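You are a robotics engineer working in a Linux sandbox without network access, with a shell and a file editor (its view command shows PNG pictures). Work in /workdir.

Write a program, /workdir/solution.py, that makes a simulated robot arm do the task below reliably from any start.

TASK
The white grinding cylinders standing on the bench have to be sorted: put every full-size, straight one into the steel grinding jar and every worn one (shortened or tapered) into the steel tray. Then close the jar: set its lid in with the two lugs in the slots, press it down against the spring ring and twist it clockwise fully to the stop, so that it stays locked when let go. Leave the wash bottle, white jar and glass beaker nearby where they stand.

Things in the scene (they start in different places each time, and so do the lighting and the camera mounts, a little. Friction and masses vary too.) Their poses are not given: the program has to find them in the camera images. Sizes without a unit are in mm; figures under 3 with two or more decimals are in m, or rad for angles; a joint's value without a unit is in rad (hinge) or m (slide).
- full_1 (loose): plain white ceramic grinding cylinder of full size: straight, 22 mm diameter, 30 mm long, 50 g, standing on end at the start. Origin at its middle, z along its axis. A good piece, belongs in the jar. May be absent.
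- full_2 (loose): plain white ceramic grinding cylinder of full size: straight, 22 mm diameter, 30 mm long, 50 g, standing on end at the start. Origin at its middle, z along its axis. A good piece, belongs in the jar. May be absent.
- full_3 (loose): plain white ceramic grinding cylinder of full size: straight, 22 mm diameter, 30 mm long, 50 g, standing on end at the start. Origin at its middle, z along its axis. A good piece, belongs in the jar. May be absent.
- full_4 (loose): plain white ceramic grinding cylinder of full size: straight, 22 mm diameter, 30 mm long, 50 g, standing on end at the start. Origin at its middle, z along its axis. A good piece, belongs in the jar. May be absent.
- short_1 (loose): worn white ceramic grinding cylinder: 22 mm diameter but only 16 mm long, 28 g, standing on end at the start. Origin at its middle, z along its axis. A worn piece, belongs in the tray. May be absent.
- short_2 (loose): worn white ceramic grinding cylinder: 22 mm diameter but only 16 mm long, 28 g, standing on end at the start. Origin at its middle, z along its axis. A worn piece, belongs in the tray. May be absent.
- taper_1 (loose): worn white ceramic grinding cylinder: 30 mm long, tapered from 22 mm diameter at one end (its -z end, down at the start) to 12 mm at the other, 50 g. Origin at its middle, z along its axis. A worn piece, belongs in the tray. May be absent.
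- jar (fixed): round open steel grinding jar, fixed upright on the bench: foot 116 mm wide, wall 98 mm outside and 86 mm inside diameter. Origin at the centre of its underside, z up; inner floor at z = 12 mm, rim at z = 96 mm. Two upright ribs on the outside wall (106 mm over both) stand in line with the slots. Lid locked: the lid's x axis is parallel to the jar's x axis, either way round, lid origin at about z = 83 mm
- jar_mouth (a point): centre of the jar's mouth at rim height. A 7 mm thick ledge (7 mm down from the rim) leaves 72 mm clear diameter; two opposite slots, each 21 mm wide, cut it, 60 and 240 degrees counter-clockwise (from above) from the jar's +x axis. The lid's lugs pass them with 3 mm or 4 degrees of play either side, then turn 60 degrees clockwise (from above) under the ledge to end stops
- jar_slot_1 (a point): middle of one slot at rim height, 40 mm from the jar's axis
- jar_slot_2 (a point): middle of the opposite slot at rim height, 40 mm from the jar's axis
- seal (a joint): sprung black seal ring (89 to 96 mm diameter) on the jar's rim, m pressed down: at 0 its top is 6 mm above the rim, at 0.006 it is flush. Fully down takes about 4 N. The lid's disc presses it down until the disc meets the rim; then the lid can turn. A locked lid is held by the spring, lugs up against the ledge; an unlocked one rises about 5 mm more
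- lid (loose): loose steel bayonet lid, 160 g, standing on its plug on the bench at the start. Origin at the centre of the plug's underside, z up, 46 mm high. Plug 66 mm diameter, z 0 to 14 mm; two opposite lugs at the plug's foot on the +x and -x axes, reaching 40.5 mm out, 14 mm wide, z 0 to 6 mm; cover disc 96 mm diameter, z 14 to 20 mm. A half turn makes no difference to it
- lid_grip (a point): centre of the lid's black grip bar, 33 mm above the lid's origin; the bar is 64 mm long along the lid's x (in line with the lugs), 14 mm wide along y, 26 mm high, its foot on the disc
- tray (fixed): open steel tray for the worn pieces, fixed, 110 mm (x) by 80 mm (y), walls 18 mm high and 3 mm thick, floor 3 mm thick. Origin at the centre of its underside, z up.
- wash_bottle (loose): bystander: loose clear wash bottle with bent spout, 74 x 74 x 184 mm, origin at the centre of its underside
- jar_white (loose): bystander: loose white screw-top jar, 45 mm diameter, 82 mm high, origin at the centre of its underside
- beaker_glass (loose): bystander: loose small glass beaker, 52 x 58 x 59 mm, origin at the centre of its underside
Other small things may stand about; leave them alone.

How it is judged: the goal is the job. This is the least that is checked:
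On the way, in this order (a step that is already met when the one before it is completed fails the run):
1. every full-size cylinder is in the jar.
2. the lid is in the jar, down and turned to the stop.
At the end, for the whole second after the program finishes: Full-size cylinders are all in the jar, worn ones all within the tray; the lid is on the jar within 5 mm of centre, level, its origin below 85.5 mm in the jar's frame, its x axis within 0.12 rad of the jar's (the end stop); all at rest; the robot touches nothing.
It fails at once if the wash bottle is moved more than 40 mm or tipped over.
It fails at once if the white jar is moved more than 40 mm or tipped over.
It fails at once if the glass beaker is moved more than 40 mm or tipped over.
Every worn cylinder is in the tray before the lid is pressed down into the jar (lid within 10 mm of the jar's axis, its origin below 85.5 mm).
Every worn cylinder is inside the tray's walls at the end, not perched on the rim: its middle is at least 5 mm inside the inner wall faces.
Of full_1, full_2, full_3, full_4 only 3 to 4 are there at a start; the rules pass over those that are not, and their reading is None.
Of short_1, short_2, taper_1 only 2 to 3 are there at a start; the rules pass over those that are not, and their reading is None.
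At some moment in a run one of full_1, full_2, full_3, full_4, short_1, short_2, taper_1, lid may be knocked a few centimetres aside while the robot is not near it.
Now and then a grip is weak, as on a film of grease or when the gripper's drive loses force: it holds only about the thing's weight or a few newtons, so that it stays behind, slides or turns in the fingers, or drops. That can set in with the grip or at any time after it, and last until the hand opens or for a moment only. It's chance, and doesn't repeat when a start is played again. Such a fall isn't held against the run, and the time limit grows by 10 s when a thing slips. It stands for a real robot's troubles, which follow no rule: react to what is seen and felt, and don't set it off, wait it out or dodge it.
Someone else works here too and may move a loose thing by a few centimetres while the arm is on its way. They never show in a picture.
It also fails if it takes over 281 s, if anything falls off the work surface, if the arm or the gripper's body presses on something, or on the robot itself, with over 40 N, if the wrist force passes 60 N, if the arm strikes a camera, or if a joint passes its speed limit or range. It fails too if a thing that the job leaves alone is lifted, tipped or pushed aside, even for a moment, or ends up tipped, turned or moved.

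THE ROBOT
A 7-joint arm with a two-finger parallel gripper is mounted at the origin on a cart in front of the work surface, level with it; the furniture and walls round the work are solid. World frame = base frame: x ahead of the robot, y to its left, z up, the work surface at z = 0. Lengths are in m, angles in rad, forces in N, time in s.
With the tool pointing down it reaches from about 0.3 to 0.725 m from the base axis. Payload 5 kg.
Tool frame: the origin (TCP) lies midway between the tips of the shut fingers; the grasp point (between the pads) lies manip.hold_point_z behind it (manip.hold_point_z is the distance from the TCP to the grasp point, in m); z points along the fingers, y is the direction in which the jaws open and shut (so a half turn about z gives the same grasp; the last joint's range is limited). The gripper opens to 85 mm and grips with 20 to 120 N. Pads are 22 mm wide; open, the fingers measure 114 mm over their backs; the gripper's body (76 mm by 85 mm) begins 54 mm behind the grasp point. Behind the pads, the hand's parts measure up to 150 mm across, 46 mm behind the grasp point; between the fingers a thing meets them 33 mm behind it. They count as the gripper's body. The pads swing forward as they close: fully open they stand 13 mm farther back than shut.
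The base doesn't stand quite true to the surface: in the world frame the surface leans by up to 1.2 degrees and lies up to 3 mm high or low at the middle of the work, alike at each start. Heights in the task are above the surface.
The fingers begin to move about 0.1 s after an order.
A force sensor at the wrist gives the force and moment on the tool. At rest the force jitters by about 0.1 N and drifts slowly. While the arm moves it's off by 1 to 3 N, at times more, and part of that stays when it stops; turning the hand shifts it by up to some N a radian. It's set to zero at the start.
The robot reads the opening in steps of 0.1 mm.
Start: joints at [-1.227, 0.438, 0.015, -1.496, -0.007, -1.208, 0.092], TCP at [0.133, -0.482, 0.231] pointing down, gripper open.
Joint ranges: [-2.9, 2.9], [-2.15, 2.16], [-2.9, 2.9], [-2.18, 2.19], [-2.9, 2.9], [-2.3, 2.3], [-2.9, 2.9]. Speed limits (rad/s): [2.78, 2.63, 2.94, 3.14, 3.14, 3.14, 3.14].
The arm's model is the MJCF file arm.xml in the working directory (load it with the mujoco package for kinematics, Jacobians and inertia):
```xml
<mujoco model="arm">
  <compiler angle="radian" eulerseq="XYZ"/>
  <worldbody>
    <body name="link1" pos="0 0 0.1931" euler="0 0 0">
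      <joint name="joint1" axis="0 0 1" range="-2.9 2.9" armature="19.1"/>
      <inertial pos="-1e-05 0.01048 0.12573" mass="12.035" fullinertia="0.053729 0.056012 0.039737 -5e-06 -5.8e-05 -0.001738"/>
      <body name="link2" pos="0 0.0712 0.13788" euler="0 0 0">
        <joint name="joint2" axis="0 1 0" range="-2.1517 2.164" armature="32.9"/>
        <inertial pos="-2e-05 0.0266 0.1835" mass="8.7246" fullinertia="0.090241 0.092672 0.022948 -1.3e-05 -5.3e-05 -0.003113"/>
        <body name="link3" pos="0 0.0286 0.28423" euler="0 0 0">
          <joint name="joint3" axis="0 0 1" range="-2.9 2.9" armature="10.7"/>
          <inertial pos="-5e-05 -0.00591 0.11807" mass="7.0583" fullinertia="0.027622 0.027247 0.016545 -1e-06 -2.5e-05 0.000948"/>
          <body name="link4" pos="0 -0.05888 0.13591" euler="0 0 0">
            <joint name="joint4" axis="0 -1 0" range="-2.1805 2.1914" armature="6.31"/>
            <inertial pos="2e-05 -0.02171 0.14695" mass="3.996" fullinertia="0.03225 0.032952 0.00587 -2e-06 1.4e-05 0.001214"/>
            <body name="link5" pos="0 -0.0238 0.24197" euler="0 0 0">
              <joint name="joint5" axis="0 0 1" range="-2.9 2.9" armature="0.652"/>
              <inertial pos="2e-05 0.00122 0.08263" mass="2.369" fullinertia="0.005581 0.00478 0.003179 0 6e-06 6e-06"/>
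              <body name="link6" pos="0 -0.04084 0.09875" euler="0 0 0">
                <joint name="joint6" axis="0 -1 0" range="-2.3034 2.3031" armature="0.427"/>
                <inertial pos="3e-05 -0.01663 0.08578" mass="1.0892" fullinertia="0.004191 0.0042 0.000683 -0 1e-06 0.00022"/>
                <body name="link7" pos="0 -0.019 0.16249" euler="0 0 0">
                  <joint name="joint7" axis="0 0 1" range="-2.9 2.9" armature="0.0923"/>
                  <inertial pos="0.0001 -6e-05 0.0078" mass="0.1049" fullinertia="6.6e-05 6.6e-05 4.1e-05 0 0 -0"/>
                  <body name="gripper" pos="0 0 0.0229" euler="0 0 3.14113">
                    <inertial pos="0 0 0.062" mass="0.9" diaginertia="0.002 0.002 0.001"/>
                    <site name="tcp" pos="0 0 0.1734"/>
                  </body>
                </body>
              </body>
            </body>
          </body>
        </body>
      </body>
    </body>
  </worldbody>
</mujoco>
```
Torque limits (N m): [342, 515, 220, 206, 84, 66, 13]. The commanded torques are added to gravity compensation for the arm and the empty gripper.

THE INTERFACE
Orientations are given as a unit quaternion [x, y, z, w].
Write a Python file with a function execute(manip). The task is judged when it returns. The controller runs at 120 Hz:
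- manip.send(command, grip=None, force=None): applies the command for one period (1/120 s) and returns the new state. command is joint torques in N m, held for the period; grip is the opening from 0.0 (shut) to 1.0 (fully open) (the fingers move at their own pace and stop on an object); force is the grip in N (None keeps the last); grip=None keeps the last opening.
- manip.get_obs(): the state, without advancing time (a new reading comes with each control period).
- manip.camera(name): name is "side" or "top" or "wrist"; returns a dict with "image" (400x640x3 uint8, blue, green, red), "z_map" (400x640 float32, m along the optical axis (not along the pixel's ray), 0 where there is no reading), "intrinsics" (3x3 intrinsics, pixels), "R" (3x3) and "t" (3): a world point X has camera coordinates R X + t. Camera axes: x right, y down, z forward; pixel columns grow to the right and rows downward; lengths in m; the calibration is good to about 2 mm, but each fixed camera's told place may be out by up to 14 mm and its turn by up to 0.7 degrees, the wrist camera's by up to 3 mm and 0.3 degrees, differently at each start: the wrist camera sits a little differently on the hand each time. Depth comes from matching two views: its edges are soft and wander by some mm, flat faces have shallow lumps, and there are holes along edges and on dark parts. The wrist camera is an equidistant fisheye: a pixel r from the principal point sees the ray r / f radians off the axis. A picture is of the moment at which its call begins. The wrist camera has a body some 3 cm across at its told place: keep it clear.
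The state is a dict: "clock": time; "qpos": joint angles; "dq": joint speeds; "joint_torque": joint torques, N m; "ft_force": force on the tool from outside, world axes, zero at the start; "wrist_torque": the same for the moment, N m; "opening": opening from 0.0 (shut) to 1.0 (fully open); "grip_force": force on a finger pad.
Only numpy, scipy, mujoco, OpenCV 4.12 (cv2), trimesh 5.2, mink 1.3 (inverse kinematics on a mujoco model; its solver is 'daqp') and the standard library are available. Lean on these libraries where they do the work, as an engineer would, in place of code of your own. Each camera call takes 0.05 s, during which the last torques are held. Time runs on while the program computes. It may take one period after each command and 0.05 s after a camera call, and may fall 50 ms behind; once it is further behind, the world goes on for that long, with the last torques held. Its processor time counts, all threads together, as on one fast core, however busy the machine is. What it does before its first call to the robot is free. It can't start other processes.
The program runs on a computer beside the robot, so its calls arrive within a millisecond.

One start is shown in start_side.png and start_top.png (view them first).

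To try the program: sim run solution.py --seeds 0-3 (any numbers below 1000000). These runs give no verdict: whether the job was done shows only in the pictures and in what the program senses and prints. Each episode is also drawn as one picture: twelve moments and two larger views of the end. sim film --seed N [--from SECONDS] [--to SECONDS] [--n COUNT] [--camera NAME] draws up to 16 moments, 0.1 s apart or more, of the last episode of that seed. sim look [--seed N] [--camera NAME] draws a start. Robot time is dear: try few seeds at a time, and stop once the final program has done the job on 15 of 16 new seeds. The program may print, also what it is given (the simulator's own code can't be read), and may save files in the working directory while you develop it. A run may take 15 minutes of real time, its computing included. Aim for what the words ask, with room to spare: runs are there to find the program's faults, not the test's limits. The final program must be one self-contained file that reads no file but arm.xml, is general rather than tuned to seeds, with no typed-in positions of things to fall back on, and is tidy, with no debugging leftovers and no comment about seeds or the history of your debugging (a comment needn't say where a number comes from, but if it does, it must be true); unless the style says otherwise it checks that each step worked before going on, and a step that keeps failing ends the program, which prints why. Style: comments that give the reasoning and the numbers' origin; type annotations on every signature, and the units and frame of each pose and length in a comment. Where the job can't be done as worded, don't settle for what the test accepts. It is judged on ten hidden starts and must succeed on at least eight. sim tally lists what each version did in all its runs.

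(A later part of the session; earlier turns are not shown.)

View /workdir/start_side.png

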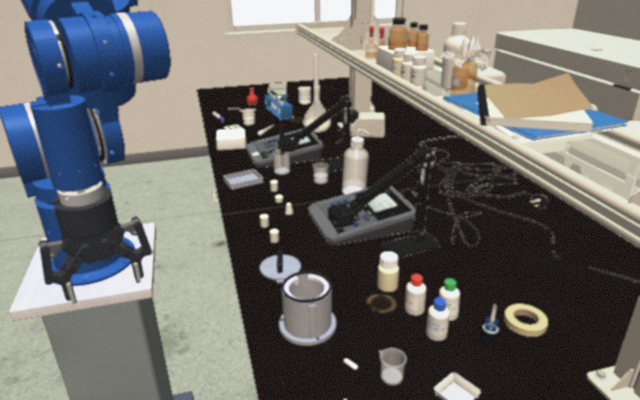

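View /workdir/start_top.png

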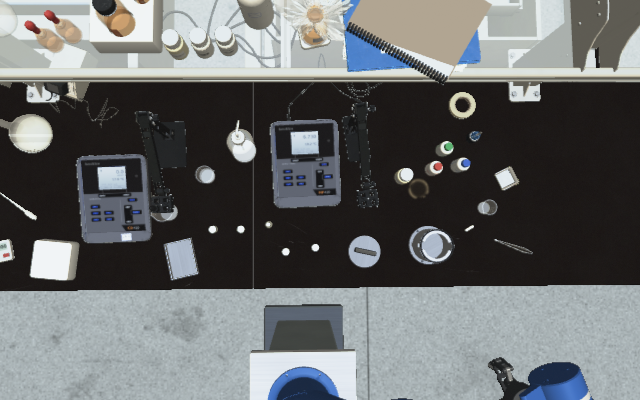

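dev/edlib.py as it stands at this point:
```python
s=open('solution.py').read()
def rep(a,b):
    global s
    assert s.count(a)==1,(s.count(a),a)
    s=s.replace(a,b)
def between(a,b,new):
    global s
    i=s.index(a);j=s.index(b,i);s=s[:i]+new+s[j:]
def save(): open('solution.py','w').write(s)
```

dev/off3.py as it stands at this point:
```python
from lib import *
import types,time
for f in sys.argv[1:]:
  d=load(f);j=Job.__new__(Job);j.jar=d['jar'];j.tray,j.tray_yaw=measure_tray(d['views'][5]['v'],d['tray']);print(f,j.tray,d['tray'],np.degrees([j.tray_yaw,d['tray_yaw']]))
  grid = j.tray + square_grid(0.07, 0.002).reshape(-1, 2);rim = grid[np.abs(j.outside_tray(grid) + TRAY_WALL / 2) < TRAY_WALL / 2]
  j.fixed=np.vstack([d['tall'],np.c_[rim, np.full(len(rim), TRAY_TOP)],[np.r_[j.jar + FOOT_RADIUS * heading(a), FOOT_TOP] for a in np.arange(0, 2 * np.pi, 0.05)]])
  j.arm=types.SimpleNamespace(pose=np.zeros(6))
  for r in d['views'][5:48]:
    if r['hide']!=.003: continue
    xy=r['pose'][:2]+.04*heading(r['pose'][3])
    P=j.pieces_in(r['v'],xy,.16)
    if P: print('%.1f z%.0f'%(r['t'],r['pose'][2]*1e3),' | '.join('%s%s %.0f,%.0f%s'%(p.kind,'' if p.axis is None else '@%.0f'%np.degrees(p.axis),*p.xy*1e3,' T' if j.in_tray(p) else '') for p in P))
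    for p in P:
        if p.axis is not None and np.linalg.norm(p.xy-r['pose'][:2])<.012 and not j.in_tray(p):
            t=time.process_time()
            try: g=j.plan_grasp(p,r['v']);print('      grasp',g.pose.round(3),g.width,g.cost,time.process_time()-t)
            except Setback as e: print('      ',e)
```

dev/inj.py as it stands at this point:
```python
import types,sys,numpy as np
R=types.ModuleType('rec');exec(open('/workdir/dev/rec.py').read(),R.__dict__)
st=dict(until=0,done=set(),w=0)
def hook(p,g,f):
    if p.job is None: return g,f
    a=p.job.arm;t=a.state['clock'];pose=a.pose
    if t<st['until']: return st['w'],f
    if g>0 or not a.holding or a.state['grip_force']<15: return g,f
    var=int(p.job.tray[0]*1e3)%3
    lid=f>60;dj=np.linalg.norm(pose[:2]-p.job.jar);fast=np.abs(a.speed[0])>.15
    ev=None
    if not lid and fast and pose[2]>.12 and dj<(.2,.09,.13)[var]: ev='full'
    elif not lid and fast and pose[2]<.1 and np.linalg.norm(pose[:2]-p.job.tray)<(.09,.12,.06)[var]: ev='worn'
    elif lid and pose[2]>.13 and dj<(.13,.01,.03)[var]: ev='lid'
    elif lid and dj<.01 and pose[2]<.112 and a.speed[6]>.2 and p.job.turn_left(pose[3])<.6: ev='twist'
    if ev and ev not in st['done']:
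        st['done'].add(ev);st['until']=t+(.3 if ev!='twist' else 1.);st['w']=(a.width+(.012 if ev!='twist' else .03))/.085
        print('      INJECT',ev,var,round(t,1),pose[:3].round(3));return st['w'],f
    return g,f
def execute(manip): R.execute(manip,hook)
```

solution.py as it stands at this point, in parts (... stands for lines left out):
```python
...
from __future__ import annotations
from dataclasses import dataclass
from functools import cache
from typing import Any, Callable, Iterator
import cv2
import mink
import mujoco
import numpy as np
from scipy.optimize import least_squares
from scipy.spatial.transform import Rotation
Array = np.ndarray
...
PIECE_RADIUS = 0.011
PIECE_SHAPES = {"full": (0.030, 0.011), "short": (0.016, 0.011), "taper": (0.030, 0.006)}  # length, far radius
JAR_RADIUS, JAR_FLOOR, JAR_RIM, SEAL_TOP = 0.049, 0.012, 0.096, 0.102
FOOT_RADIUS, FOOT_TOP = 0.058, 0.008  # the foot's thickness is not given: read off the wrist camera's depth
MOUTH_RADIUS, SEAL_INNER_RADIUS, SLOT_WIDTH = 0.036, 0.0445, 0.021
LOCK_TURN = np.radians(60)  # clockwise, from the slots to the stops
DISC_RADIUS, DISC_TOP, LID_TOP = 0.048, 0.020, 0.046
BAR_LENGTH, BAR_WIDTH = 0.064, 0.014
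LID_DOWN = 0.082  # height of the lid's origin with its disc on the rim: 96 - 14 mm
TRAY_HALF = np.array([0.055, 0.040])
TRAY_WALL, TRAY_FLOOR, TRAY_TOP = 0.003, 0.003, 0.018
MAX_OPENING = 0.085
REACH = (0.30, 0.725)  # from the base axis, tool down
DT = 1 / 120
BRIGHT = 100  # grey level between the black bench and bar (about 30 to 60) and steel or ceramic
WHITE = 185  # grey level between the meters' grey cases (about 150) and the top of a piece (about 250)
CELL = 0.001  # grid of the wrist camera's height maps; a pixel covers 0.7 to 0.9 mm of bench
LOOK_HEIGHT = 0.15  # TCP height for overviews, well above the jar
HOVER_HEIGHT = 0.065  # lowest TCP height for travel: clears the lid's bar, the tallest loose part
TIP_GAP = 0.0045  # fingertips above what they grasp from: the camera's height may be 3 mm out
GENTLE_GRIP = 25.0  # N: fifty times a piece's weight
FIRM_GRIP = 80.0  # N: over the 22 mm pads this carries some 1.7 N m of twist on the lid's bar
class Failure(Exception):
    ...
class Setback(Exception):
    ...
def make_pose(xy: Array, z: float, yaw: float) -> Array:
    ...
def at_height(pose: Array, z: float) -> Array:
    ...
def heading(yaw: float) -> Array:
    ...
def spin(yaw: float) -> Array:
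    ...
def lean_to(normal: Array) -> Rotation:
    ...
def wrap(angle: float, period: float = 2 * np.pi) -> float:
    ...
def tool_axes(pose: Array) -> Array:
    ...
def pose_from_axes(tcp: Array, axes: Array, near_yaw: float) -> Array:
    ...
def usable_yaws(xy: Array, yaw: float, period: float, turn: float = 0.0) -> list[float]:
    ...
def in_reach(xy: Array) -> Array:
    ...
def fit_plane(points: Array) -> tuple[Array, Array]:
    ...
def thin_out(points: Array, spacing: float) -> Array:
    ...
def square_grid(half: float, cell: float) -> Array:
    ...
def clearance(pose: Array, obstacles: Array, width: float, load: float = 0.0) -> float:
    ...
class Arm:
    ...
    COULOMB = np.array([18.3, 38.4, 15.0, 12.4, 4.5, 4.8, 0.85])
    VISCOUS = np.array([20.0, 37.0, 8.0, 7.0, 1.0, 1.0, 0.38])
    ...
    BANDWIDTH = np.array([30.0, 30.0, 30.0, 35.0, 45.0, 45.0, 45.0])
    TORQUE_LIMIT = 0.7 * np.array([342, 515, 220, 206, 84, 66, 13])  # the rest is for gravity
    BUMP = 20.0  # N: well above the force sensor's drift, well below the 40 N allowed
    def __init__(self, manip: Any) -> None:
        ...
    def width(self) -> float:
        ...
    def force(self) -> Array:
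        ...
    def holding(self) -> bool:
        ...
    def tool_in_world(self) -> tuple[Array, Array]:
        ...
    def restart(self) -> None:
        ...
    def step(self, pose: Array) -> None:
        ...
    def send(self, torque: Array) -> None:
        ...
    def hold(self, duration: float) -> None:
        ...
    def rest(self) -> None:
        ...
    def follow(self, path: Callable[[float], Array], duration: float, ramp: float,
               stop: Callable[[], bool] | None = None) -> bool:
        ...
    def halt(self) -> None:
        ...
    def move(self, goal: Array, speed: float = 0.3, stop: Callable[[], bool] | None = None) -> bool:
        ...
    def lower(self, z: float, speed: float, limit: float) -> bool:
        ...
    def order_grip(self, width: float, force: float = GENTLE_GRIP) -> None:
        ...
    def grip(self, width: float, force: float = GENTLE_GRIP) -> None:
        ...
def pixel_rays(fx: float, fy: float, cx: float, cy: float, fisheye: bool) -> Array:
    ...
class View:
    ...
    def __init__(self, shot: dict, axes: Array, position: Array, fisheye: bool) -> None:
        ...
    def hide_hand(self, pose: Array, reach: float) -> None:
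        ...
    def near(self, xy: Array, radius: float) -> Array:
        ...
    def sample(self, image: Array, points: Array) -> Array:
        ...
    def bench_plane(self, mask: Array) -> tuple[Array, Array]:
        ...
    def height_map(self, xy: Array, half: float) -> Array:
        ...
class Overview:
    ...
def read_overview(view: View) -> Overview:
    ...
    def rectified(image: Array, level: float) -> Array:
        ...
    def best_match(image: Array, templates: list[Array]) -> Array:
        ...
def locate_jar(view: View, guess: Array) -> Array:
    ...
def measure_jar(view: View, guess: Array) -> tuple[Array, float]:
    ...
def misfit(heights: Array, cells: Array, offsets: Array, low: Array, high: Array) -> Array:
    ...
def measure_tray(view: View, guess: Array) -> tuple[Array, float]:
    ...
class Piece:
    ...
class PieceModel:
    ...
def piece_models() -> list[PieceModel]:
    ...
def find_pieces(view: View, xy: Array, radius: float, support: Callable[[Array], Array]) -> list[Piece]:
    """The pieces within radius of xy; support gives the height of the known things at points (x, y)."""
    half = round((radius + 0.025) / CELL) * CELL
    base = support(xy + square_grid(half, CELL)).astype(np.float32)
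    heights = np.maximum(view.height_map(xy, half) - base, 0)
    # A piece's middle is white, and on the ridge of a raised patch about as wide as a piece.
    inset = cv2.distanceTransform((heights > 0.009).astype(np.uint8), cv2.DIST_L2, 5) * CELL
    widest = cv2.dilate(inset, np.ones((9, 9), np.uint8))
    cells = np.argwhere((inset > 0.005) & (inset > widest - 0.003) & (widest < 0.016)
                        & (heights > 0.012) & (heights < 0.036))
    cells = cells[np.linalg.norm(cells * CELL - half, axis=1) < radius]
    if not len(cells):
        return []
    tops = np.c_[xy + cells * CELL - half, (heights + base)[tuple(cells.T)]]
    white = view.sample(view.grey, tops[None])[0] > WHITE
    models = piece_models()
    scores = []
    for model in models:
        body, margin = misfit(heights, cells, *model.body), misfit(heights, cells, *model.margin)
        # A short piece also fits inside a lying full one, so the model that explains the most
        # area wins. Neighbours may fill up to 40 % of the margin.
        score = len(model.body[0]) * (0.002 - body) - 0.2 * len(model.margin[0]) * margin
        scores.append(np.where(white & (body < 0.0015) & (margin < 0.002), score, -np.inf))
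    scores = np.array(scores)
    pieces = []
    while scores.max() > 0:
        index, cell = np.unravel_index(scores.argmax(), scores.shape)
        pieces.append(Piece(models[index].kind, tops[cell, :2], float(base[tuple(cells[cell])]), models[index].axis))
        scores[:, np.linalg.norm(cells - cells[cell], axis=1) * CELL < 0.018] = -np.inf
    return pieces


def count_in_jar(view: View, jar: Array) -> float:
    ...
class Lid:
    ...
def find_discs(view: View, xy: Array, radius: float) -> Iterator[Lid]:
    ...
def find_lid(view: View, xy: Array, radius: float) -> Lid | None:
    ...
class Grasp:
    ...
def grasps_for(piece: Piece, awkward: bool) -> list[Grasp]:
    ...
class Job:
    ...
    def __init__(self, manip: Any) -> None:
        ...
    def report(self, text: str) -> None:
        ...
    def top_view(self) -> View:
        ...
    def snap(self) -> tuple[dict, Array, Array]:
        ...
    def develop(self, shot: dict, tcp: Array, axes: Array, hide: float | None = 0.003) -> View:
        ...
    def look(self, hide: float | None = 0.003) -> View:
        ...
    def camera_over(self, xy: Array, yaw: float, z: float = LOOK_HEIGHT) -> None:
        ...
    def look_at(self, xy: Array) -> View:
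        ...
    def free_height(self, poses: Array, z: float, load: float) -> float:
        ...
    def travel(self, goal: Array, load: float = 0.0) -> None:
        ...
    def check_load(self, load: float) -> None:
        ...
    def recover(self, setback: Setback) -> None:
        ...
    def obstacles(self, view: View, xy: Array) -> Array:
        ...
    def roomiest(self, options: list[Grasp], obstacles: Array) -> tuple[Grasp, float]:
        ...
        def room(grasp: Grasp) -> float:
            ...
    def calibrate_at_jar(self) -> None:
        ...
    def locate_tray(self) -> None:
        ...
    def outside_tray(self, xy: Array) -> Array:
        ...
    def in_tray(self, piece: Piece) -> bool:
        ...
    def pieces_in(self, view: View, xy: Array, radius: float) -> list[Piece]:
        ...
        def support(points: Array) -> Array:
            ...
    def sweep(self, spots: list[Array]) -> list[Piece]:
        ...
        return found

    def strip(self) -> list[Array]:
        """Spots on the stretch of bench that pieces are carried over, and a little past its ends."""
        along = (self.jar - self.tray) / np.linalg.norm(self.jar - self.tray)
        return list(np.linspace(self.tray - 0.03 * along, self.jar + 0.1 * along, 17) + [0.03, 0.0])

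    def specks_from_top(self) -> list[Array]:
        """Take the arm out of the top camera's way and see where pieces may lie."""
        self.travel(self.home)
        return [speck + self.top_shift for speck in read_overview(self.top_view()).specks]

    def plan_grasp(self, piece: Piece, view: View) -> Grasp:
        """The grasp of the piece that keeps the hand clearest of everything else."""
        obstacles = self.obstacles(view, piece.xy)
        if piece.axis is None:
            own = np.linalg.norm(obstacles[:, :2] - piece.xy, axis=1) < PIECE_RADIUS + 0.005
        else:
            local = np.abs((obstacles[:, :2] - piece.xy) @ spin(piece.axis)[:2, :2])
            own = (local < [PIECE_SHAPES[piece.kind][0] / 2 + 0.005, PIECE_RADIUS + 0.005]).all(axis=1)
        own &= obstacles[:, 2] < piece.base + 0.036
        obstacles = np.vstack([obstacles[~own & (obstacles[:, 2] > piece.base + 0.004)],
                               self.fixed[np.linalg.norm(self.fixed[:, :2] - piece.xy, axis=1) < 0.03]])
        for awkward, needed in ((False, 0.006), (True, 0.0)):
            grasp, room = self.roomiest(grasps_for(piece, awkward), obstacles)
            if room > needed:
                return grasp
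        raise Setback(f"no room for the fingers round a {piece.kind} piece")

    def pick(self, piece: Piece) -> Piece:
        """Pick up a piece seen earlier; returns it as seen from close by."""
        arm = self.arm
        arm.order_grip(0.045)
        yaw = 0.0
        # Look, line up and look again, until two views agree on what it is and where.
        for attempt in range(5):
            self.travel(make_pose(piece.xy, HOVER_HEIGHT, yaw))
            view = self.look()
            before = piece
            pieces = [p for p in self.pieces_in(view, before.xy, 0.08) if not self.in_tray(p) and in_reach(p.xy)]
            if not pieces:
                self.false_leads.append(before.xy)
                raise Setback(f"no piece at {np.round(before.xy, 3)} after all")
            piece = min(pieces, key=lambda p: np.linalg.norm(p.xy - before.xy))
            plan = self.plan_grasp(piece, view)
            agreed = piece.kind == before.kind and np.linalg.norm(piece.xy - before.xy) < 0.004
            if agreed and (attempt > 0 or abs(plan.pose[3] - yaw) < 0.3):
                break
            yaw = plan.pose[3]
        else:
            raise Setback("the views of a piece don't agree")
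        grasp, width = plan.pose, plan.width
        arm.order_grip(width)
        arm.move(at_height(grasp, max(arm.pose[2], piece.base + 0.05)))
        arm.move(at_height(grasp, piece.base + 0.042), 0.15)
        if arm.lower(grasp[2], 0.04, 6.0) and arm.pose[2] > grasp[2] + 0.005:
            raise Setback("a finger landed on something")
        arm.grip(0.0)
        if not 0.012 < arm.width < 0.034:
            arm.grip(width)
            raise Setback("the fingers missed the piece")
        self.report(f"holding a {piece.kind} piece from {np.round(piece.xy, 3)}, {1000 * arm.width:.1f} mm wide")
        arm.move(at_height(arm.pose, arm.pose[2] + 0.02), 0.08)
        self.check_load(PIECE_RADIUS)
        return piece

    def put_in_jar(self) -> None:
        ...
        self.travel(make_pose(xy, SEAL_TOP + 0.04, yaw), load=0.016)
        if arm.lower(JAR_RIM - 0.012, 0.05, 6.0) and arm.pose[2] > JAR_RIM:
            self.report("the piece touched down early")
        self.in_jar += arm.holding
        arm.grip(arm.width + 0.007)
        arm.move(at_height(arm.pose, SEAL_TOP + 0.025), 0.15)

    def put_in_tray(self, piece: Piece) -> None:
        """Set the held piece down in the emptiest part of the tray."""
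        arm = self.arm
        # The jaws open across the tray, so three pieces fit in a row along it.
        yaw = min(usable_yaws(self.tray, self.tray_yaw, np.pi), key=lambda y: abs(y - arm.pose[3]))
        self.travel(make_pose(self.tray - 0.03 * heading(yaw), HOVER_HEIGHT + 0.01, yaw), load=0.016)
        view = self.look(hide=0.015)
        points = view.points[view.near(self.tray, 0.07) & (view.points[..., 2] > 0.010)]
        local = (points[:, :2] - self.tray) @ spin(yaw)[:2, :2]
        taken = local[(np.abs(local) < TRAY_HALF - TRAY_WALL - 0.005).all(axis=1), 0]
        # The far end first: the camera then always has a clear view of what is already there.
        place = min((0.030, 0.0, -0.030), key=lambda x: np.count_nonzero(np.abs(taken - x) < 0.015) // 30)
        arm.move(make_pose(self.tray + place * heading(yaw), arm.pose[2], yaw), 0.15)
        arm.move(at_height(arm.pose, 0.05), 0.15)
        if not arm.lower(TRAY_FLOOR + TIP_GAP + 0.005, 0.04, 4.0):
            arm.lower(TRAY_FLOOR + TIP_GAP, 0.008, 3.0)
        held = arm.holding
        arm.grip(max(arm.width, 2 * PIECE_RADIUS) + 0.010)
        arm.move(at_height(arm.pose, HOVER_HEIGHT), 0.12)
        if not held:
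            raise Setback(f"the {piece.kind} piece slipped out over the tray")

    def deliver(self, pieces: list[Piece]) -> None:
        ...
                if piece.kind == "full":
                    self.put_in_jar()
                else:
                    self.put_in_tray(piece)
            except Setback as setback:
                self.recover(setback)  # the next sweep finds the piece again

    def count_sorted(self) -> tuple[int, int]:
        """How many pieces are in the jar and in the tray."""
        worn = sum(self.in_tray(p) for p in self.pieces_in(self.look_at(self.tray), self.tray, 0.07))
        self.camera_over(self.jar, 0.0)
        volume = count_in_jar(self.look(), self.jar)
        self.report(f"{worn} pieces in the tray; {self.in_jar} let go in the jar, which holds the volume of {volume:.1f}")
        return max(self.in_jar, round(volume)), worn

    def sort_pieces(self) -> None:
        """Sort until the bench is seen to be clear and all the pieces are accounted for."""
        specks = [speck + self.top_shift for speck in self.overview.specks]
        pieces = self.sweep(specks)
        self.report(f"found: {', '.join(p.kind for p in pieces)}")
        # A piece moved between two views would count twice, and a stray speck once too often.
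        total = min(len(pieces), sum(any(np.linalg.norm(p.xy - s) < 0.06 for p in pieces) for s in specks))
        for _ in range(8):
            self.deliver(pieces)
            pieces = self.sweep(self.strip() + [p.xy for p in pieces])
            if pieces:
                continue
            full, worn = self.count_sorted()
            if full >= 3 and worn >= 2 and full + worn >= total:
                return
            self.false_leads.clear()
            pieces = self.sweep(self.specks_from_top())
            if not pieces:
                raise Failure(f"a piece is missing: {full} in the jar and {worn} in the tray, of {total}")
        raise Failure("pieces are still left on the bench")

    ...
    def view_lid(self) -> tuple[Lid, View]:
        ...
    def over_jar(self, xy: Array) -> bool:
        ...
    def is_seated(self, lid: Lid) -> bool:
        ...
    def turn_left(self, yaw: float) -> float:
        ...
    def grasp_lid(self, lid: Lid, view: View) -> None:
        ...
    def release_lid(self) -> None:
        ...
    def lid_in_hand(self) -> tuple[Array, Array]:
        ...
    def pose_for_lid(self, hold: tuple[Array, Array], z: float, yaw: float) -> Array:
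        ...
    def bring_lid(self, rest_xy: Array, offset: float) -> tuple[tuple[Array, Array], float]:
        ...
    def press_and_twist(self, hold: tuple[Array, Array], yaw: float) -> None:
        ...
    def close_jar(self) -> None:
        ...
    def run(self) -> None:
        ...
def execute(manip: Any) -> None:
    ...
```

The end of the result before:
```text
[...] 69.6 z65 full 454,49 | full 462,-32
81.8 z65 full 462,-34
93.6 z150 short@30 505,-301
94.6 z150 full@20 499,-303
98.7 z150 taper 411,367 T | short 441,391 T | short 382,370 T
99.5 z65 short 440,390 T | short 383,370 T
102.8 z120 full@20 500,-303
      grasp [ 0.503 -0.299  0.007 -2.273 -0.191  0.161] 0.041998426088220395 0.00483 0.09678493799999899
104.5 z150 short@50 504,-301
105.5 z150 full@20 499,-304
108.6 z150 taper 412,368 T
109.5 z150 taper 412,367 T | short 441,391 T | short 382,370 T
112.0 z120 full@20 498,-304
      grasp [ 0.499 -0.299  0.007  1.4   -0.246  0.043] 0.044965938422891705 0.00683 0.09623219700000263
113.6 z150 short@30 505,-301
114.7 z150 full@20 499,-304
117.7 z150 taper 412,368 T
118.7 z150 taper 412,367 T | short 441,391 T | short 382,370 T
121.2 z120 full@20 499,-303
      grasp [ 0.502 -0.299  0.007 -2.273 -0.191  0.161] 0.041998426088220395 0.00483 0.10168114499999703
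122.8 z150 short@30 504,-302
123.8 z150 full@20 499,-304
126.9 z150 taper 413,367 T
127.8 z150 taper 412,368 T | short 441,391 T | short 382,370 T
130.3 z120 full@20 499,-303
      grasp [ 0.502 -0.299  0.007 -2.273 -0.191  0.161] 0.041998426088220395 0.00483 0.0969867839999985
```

```bash
cd /workdir; cat > dev/ed7.py <<'E'
from edlib import *
rep("(body < 0.0015) & (margin < 0.002)","(margin < 0.002)")
rep('''            self.travel(make_pose(piece.xy, HOVER_HEIGHT, yaw))
            view = self.look()
''','''            # The slanting view from over the piece is quickest, but the jar may block it and it
            # blurs the ends of a lying piece.
            if piece.axis is None and np.linalg.norm(piece.xy - self.jar) > 0.13:
                self.travel(make_pose(piece.xy, HOVER_HEIGHT, yaw))
            else:
                self.camera_over(piece.xy, yaw, HOVER_HEIGHT)
            view = self.look()
''')
rep('''        arm.move(at_height(grasp, max(arm.pose[2], piece.base + 0.05)))
''','''        self.travel(at_height(grasp, HOVER_HEIGHT))
''')
between('''            full, worn = self.count_sorted()
''','''        raise Failure("pieces are still''','''            if self.all_sorted(total):
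                return
            pieces = self.search_widely()
            if not pieces:
                if self.all_sorted(total):
                    return
                raise Failure(f"not all of the {total} pieces can be found")
''')
between("    def count_sorted(","    def sort_pieces(",'''    def all_sorted(self, total: int) -> bool:
        """Whether the jar and the tray hold that many pieces, and no fewer of each sort than any start has."""
        self.camera_over(self.tray, self.tray_yaw_near_hand(), 0.10)
        worn = sum(self.in_tray(p) for p in self.pieces_in(self.look(), self.tray, 0.07))
        self.camera_over(self.jar, 0.0)
        # The volume also counts a piece that slipped from the fingers into the jar.
        volume = count_in_jar(self.look(), self.jar)
        self.report(f"{worn} pieces in the tray; {self.in_jar} let go in the jar, which holds the volume of {volume:.1f}")
        full = max(self.in_jar, int(volume + 0.3))  # hollows under the pieces add about a tenth
        return full >= 3 and worn >= 2 and full + worn >= total

''')
between("    def specks_from_top(","    def plan_grasp(",'''    def search_widely(self) -> list[Piece]:
        """Look all round the jar, which hides its far side, then wherever the top camera sees a speck."""
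        self.false_leads.clear()
        for bearing in np.arange(4) * np.pi / 2:
            pieces = self.sweep([self.jar + 0.1 * heading(bearing)])
            if pieces:
                return pieces
        self.travel(self.home)
        return self.sweep([speck + self.top_shift for speck in read_overview(self.top_view()).specks])

''')
rep('''        # The jaws open across the tray, so three pieces fit in a row along it.
        yaw = min(usable_yaws(self.tray, self.tray_yaw, np.pi), key=lambda y: abs(y - arm.pose[3]))
''','''        yaw = self.yaw_along_tray()  # the jaws open across the tray, so three pieces fit in a row
''')
rep("self.tray_yaw_near_hand()","self.yaw_along_tray()")
rep('''    def put_in_tray(''','''    def yaw_along_tray(self) -> float:
        """The yaw along the tray's long side that takes the least turning."""
        return min(usable_yaws(self.tray, self.tray_yaw, np.pi), key=lambda yaw: abs(yaw - self.arm.pose[3]))

    def put_in_tray(''')
save()
E
python dev/ed7.py; python dev/off3.py dev/rec_463* dev/rec_472* | grep -v grasp; time sim run dev/inj.py --seeds 1-4
```

```text
dev/rec_463_374.pkl [0.41575189 0.35685625] [0.41675189 0.35785625] [178. 177.]
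8.9 z150 short 457,224
9.9 z150 short 534,265 | short 457,225 | full 539,174 | taper 459,59 | full 465,136
11.0 z150 taper 458,58 | full 444,-5 | full 465,135
12.3 z65 short 534,264 | full 464,136 | short 457,224 | full 538,175
17.0 z65 short 536,264 | short 457,225 | full 539,176
24.0 z65 full 466,137 | full 539,174
34.6 z65 full 465,136 | short 456,224 | taper 458,60 | full 444,-3
47.4 z65 taper 459,59 | full 447,-4
59.1 z65 full 444,-3
71.2 z150 full@100 551,-277
74.5 z150 short 458,224 | short 423,336 T
75.4 z150 short 422,336 T | short 457,224 | taper 387,358 T
76.5 z65 short 457,224 | short 422,336 T
91.0 z75 full@90 552,-277
93.9 z65 full@100 552,-278
94.8 z65 full@90 552,-277
95.7 z65 full@100 552,-278
110.4 z150 short 447,355 T | short 422,336 T
111.3 z150 short 422,336 T | taper 387,359 T | short 448,355 T
112.2 z150 taper 387,359 T | short 423,336 T | short 448,355 T
dev/rec_472_374.pkl [0.41151542 0.3675472 ] [0.41151542 0.3675472 ] [174. 174.]
8.3 z150 full 460,226
9.3 z150 taper 452,140 | short 531,259 | short 540,101 | full 454,49 | full 460,226 | full 536,183
10.2 z150 short 539,100 | taper 450,140 | full 461,-33 | full 535,181 | full 453,48
11.2 z150 full 461,-34 | full 454,48
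12.7 z65 short 532,259 | taper 452,141 | short 540,101 | full 460,227 | full 536,183
23.9 z65 short 531,259 | full 537,183 | short 541,103
30.9 z65 short 541,101 | full 537,182 | taper 451,141
44.3 z65 short 503,157 | taper 452,140 | full 455,50
56.8 z65 short 503,158 | taper 450,52
57.7 z65 short 502,155 | full 455,50
69.6 z65 full 454,49 | full 462,-32
81.8 z65 full 462,-34
93.6 z150 short@30 505,-301
94.6 z150 full@20 499,-303
98.7 z150 taper 411,367 T | short 441,391 T | short 382,370 T
99.5 z65 short 440,390 T | short 383,370 T
102.8 z120 full@20 500,-303
104.5 z150 short@50 504,-301
105.5 z150 full@20 499,-304
108.6 z150 taper 412,368 T
109.5 z150 taper 412,367 T | short 441,391 T | short 382,370 T
112.0 z120 full@20 498,-304
113.6 z150 short@30 505,-301
114.7 z150 full@20 499,-304
117.7 z150 taper 412,368 T
118.7 z150 taper 412,367 T | short 441,391 T | short 382,370 T
121.2 z120 full@20 499,-303
122.8 z150 short@30 504,-302
123.8 z150 full@20 499,-304
126.9 z150 taper 413,367 T
127.8 z150 taper 412,368 T | short 441,391 T | short 382,370 T
130.3 z120 full@20 499,-303
seed 1: ran (149.42 s, 0.53 s of it while the program computed)
  peaks (forces smoothed over 0.04 s; joint_speed as a share of its limit): {'wrist_N': 5.03, 'joint_speed': 0.61}; upsets: ['short_1 knocked at 41.4 s']
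  printed:
       5.4 s  jar at [ 0.4725 -0.3744], slots at 38.7 deg
       8.3 s  tray at [0.412 0.368], heading 175 deg
      11.3 s  found: taper, short, short, full, full, full, full
      15.8 s  holding a full piece from [0.461 0.226], 21.0 mm wide
          INJECT full 0 19.6 [ 0.475 -0.176  0.142]
      20.9 s  setback: it slipped out of the fingers
      26.3 s  holding a short piece from [0.531 0.259], 20.3 mm wide
      38.5 s  holding a full piece from [0.536 0.183], 21.0 mm wide
      51.7 s  holding a taper piece from [0.452 0.14 ], 17.4 mm wide
          INJECT worn 0 54.0 [0.409 0.278 0.075]
      54.7 s  setback: it slipped out of the fingers
      60.1 s  holding a short piece from [0.503 0.156], 20.4 mm wide
      72.7 s  holding a full piece from [0.454 0.05 ], 21.0 mm wide
      84.8 s  holding a full piece from [ 0.461 -0.034], 21.0 mm wide
     102.7 s  holding a taper piece from [0.375 0.201], 17.4 mm wide
     119.2 s  holding a full piece from [ 0.567 -0.278], 29.6 mm wide
     136.0 s  3 pieces in the tray; 4 let go in the jar, which holds the volume of 4.5
          INJECT lid 0 143.0 [ 0.45  -0.247  0.142]
     145.1 s  setback: it slipped out of the fingers
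     146.9 s  setback: no room for the hand at the lid
     147.1 s  setback: no room for the hand at the lid
     147.2 s  setback: no room for the hand at the lid
     147.4 s  setback: no room for the hand at the lid
     147.6 s  setback: no room for the hand at the lid
     147.7 s  setback: no room for the hand at the lid
     147.9 s  setback: no room for the hand at the lid
     148.0 s  setback: no room for the hand at the lid
    Traceback (most recent call last):
      File "<string>", line 19, in execute
      File "solution.py", line 1246, in run
        self.close_jar()
        ~~~~~~~~~~~~~~^^
      File "solution.py", line 1239, in close_jar
        raise Failure("the lid won't lock")
    sol.Failure: the lid won't lock
    
    /workdir/dev/rec_472_374.pkl mount [0.0018 0.0014 0.    ] bench [-3.0e-04 -6.6e-03  1.0e+00] [-0.     -0.      0.0032] topshift [ 0.008 -0.02 ]
seed 2: ran (159.92 s, 0.58 s of it while the program computed)
  peaks (forces smoothed over 0.04 s; joint_speed as a share of its limit): {'wrist_N': 13.44, 'joint_speed': 0.59}; upsets: ['full_1 was moved 19 mm at 8.0 s', 'taper_1 knocked at 55.0 s']
  printed:
       5.6 s  jar at [ 0.4292 -0.1975], slots at -85.7 deg
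       8.7 s  tray at [0.439 0.362], heading 178 deg
      10.8 s  found: taper, short, full, short, full, full, full
      15.1 s  holding a short piece from [0.464 0.225], 20.4 mm wide
          INJECT worn 1 16.7 [0.457 0.244 0.075]
      17.6 s  setback: it slipped out of the fingers
      21.7 s  holding a full piece from [0.549 0.259], 21.0 mm wide
          INJECT full 1 25.5 [ 0.459 -0.113  0.142]
      26.1 s  setback: it slipped out of the fingers
      31.6 s  holding a short piece from [0.536 0.183], 20.4 mm wide
      43.9 s  holding a taper piece from [0.455 0.148], 17.5 mm wide
      56.2 s  holding a full piece from [0.522 0.095], 21.0 mm wide
      67.5 s  holding a full piece from [0.459 0.054], 21.0 mm wide
      78.2 s  holding a full piece from [ 0.459 -0.031], 21.0 mm wide
      95.6 s  holding a short piece from [0.438 0.286], 20.4 mm wide
     111.2 s  holding a full piece from [ 0.468 -0.092], 20.6 mm wide
     126.4 s  3 pieces in the tray; 4 let go in the jar, which holds the volume of 4.3
          INJECT lid 1 133.9 [ 0.432 -0.206  0.142]
     136.2 s  setback: it slipped out of the fingers
     137.7 s  lid seen at 87.9 mm, 60.4 deg before the stop
     144.0 s  lid pressed to 82.2 mm with 12.2 N
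          INJECT twist 1 145.4 [ 0.429 -0.197  0.107]
     145.7 s  twist met resistance 31.5 deg before the expected stop
     149.3 s  lid seen at 82.9 mm, 32.0 deg before the stop
     153.8 s  lid pressed to 82.2 mm with 10.9 N
     155.8 s  twist met resistance -1.4 deg before the expected stop
     158.5 s  lid seen at 82.9 mm, -0.4 deg before the stop
     158.5 s  done: pieces sorted, lid locked
    /workdir/dev/rec_429_197.pkl mount [ 0.0031 -0.0008  0.    ] bench [-2.0e-04 -6.6e-03  1.0e+00] [-0.     -0.      0.0029] topshift [-0.009 -0.002]
seed 3: ran (170.58 s, 0.62 s of it while the program computed)
  peaks (forces smoothed over 0.04 s; joint_speed as a share of its limit): {'wrist_N': 18.84, 'joint_speed': 0.58}; upsets: ['full_1 was moved 25 mm at 6.8 s', 'lid knocked at 34.5 s']
  printed:
       5.5 s  jar at [ 0.4638 -0.3741], slots at 88.6 deg
       9.0 s  tray at [0.415 0.357], heading 177 deg
      11.1 s  found: short, short, full, full, taper, full
      15.5 s  holding a short piece from [0.457 0.223], 20.2 mm wide
          INJECT worn 0 17.3 [0.433 0.269 0.075]
      18.0 s  setback: it slipped out of the fingers
      22.2 s  holding a short piece from [0.536 0.264], 20.2 mm wide
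      34.2 s  holding a full piece from [0.539 0.173], 20.9 mm wide
          INJECT full 0 37.8 [ 0.497 -0.177  0.142]
      39.0 s  setback: it slipped out of the fingers
      44.8 s  holding a full piece from [0.465 0.136], 21.0 mm wide
      58.5 s  holding a taper piece from [0.459 0.059], 16.7 mm wide
      70.8 s  holding a full piece from [ 0.444 -0.004], 20.9 mm wide
      89.0 s  holding a short piece from [0.455 0.233], 20.4 mm wide
     105.7 s  holding a full piece from [ 0.491 -0.292], 20.7 mm wide
     124.1 s  3 pieces in the tray; 3 let go in the jar, which holds the volume of 3.4
          INJECT lid 0 131.8 [ 0.431 -0.249  0.142]
     134.0 s  setback: it slipped out of the fingers
     145.6 s  lid pressed to 87.8 mm with 20.3 N
     146.8 s  setback: the lid doesn't go down
     149.0 s  lid seen at 87.6 mm, 60.6 deg before the stop
     155.3 s  lid pressed to 82.0 mm with 13.0 N
          INJECT twist 0 156.8 [ 0.463 -0.374  0.107]
     157.1 s  twist met resistance 31.4 deg before the expected stop
     160.0 s  lid seen at 82.6 mm, 31.7 deg before the stop
     164.6 s  lid pressed to 82.0 mm with 13.4 N
     166.5 s  twist met resistance -1.7 deg before the expected stop
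     169.2 s  lid seen at 82.6 mm, -0.3 deg before the stop
     169.2 s  done: pieces sorted, lid locked
    /workdir/dev/rec_463_374.pkl mount [ 0.0005 -0.0009  0.    ] bench [-2.0e-04 -6.7e-03  1.0e+00] [-0.     -0.      0.0053] topshift [-0.001  0.01 ]
seed 4: ran (147.67 s, 0.53 s of it while the program computed)
  peaks (forces smoothed over 0.04 s; joint_speed as a share of its limit): {'wrist_N': 20.31, 'joint_speed': 0.56}
  printed:
       5.6 s  jar at [ 0.453  -0.1922], slots at -89.7 deg
       8.0 s  tray at [0.435 0.372], heading 178 deg
      10.2 s  found: short, full, short, full, full, full
      14.6 s  holding a short piece from [0.456 0.225], 20.5 mm wide
          INJECT worn 0 16.4 [0.436 0.282 0.075]
      17.1 s  setback: it slipped out of the fingers
      21.3 s  holding a full piece from [0.535 0.26 ], 21.1 mm wide
          INJECT full 0 24.4 [0.493 0.004 0.142]
      25.6 s  setback: it slipped out of the fingers
      31.0 s  holding a full piece from [0.533 0.175], 21.1 mm wide
      42.2 s  holding a short piece from [0.465 0.143], 20.5 mm wide
      54.8 s  holding a full piece from [0.465 0.049], 21.1 mm wide
      65.6 s  holding a full piece from [ 0.462 -0.02 ], 21.1 mm wide
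      81.6 s  holding a short piece from [0.41  0.219], 20.5 mm wide
      94.0 s  holding a full piece from [ 0.489 -0.035], 21.1 mm wide
     109.7 s  2 pieces in the tray; 4 let go in the jar, which holds the volume of 4.4
          INJECT lid 0 117.0 [ 0.475 -0.32   0.142]
     119.1 s  setback: it slipped out of the fingers
     132.3 s  lid pressed to 81.7 mm with 11.7 N
          INJECT twist 0 133.8 [ 0.453 -0.193  0.107]
     134.1 s  twist met resistance 31.4 deg before the expected stop
     137.0 s  lid seen at 82.8 mm, 32.4 deg before the stop
     141.6 s  lid pressed to 82.1 mm with 13.4 N
     143.6 s  twist met resistance -1.1 deg before the expected stop
     146.2 s  lid seen at 82.8 mm, 0.2 deg before the stop
     146.2 s  done: pieces sorted, lid locked
    /workdir/dev/rec_453_192.pkl mount [ 0.0003 -0.0005  0.    ] bench [-2.0e-04 -6.6e-03  1.0e+00] [-0.     -0.      0.0011] topshift [ 0.009 -0.012]
seed 1 drawn, picture: /workdir/pics/film_16_1.png
seed 2 drawn, picture: /workdir/pics/film_16_2.png
seed 3 drawn, picture: /workdir/pics/film_16_3.png
seed 4 drawn, picture: /workdir/pics/film_16_4.png
4 run

real	5m10.258s
user	0m0.044s
sys	0m0.009s
```

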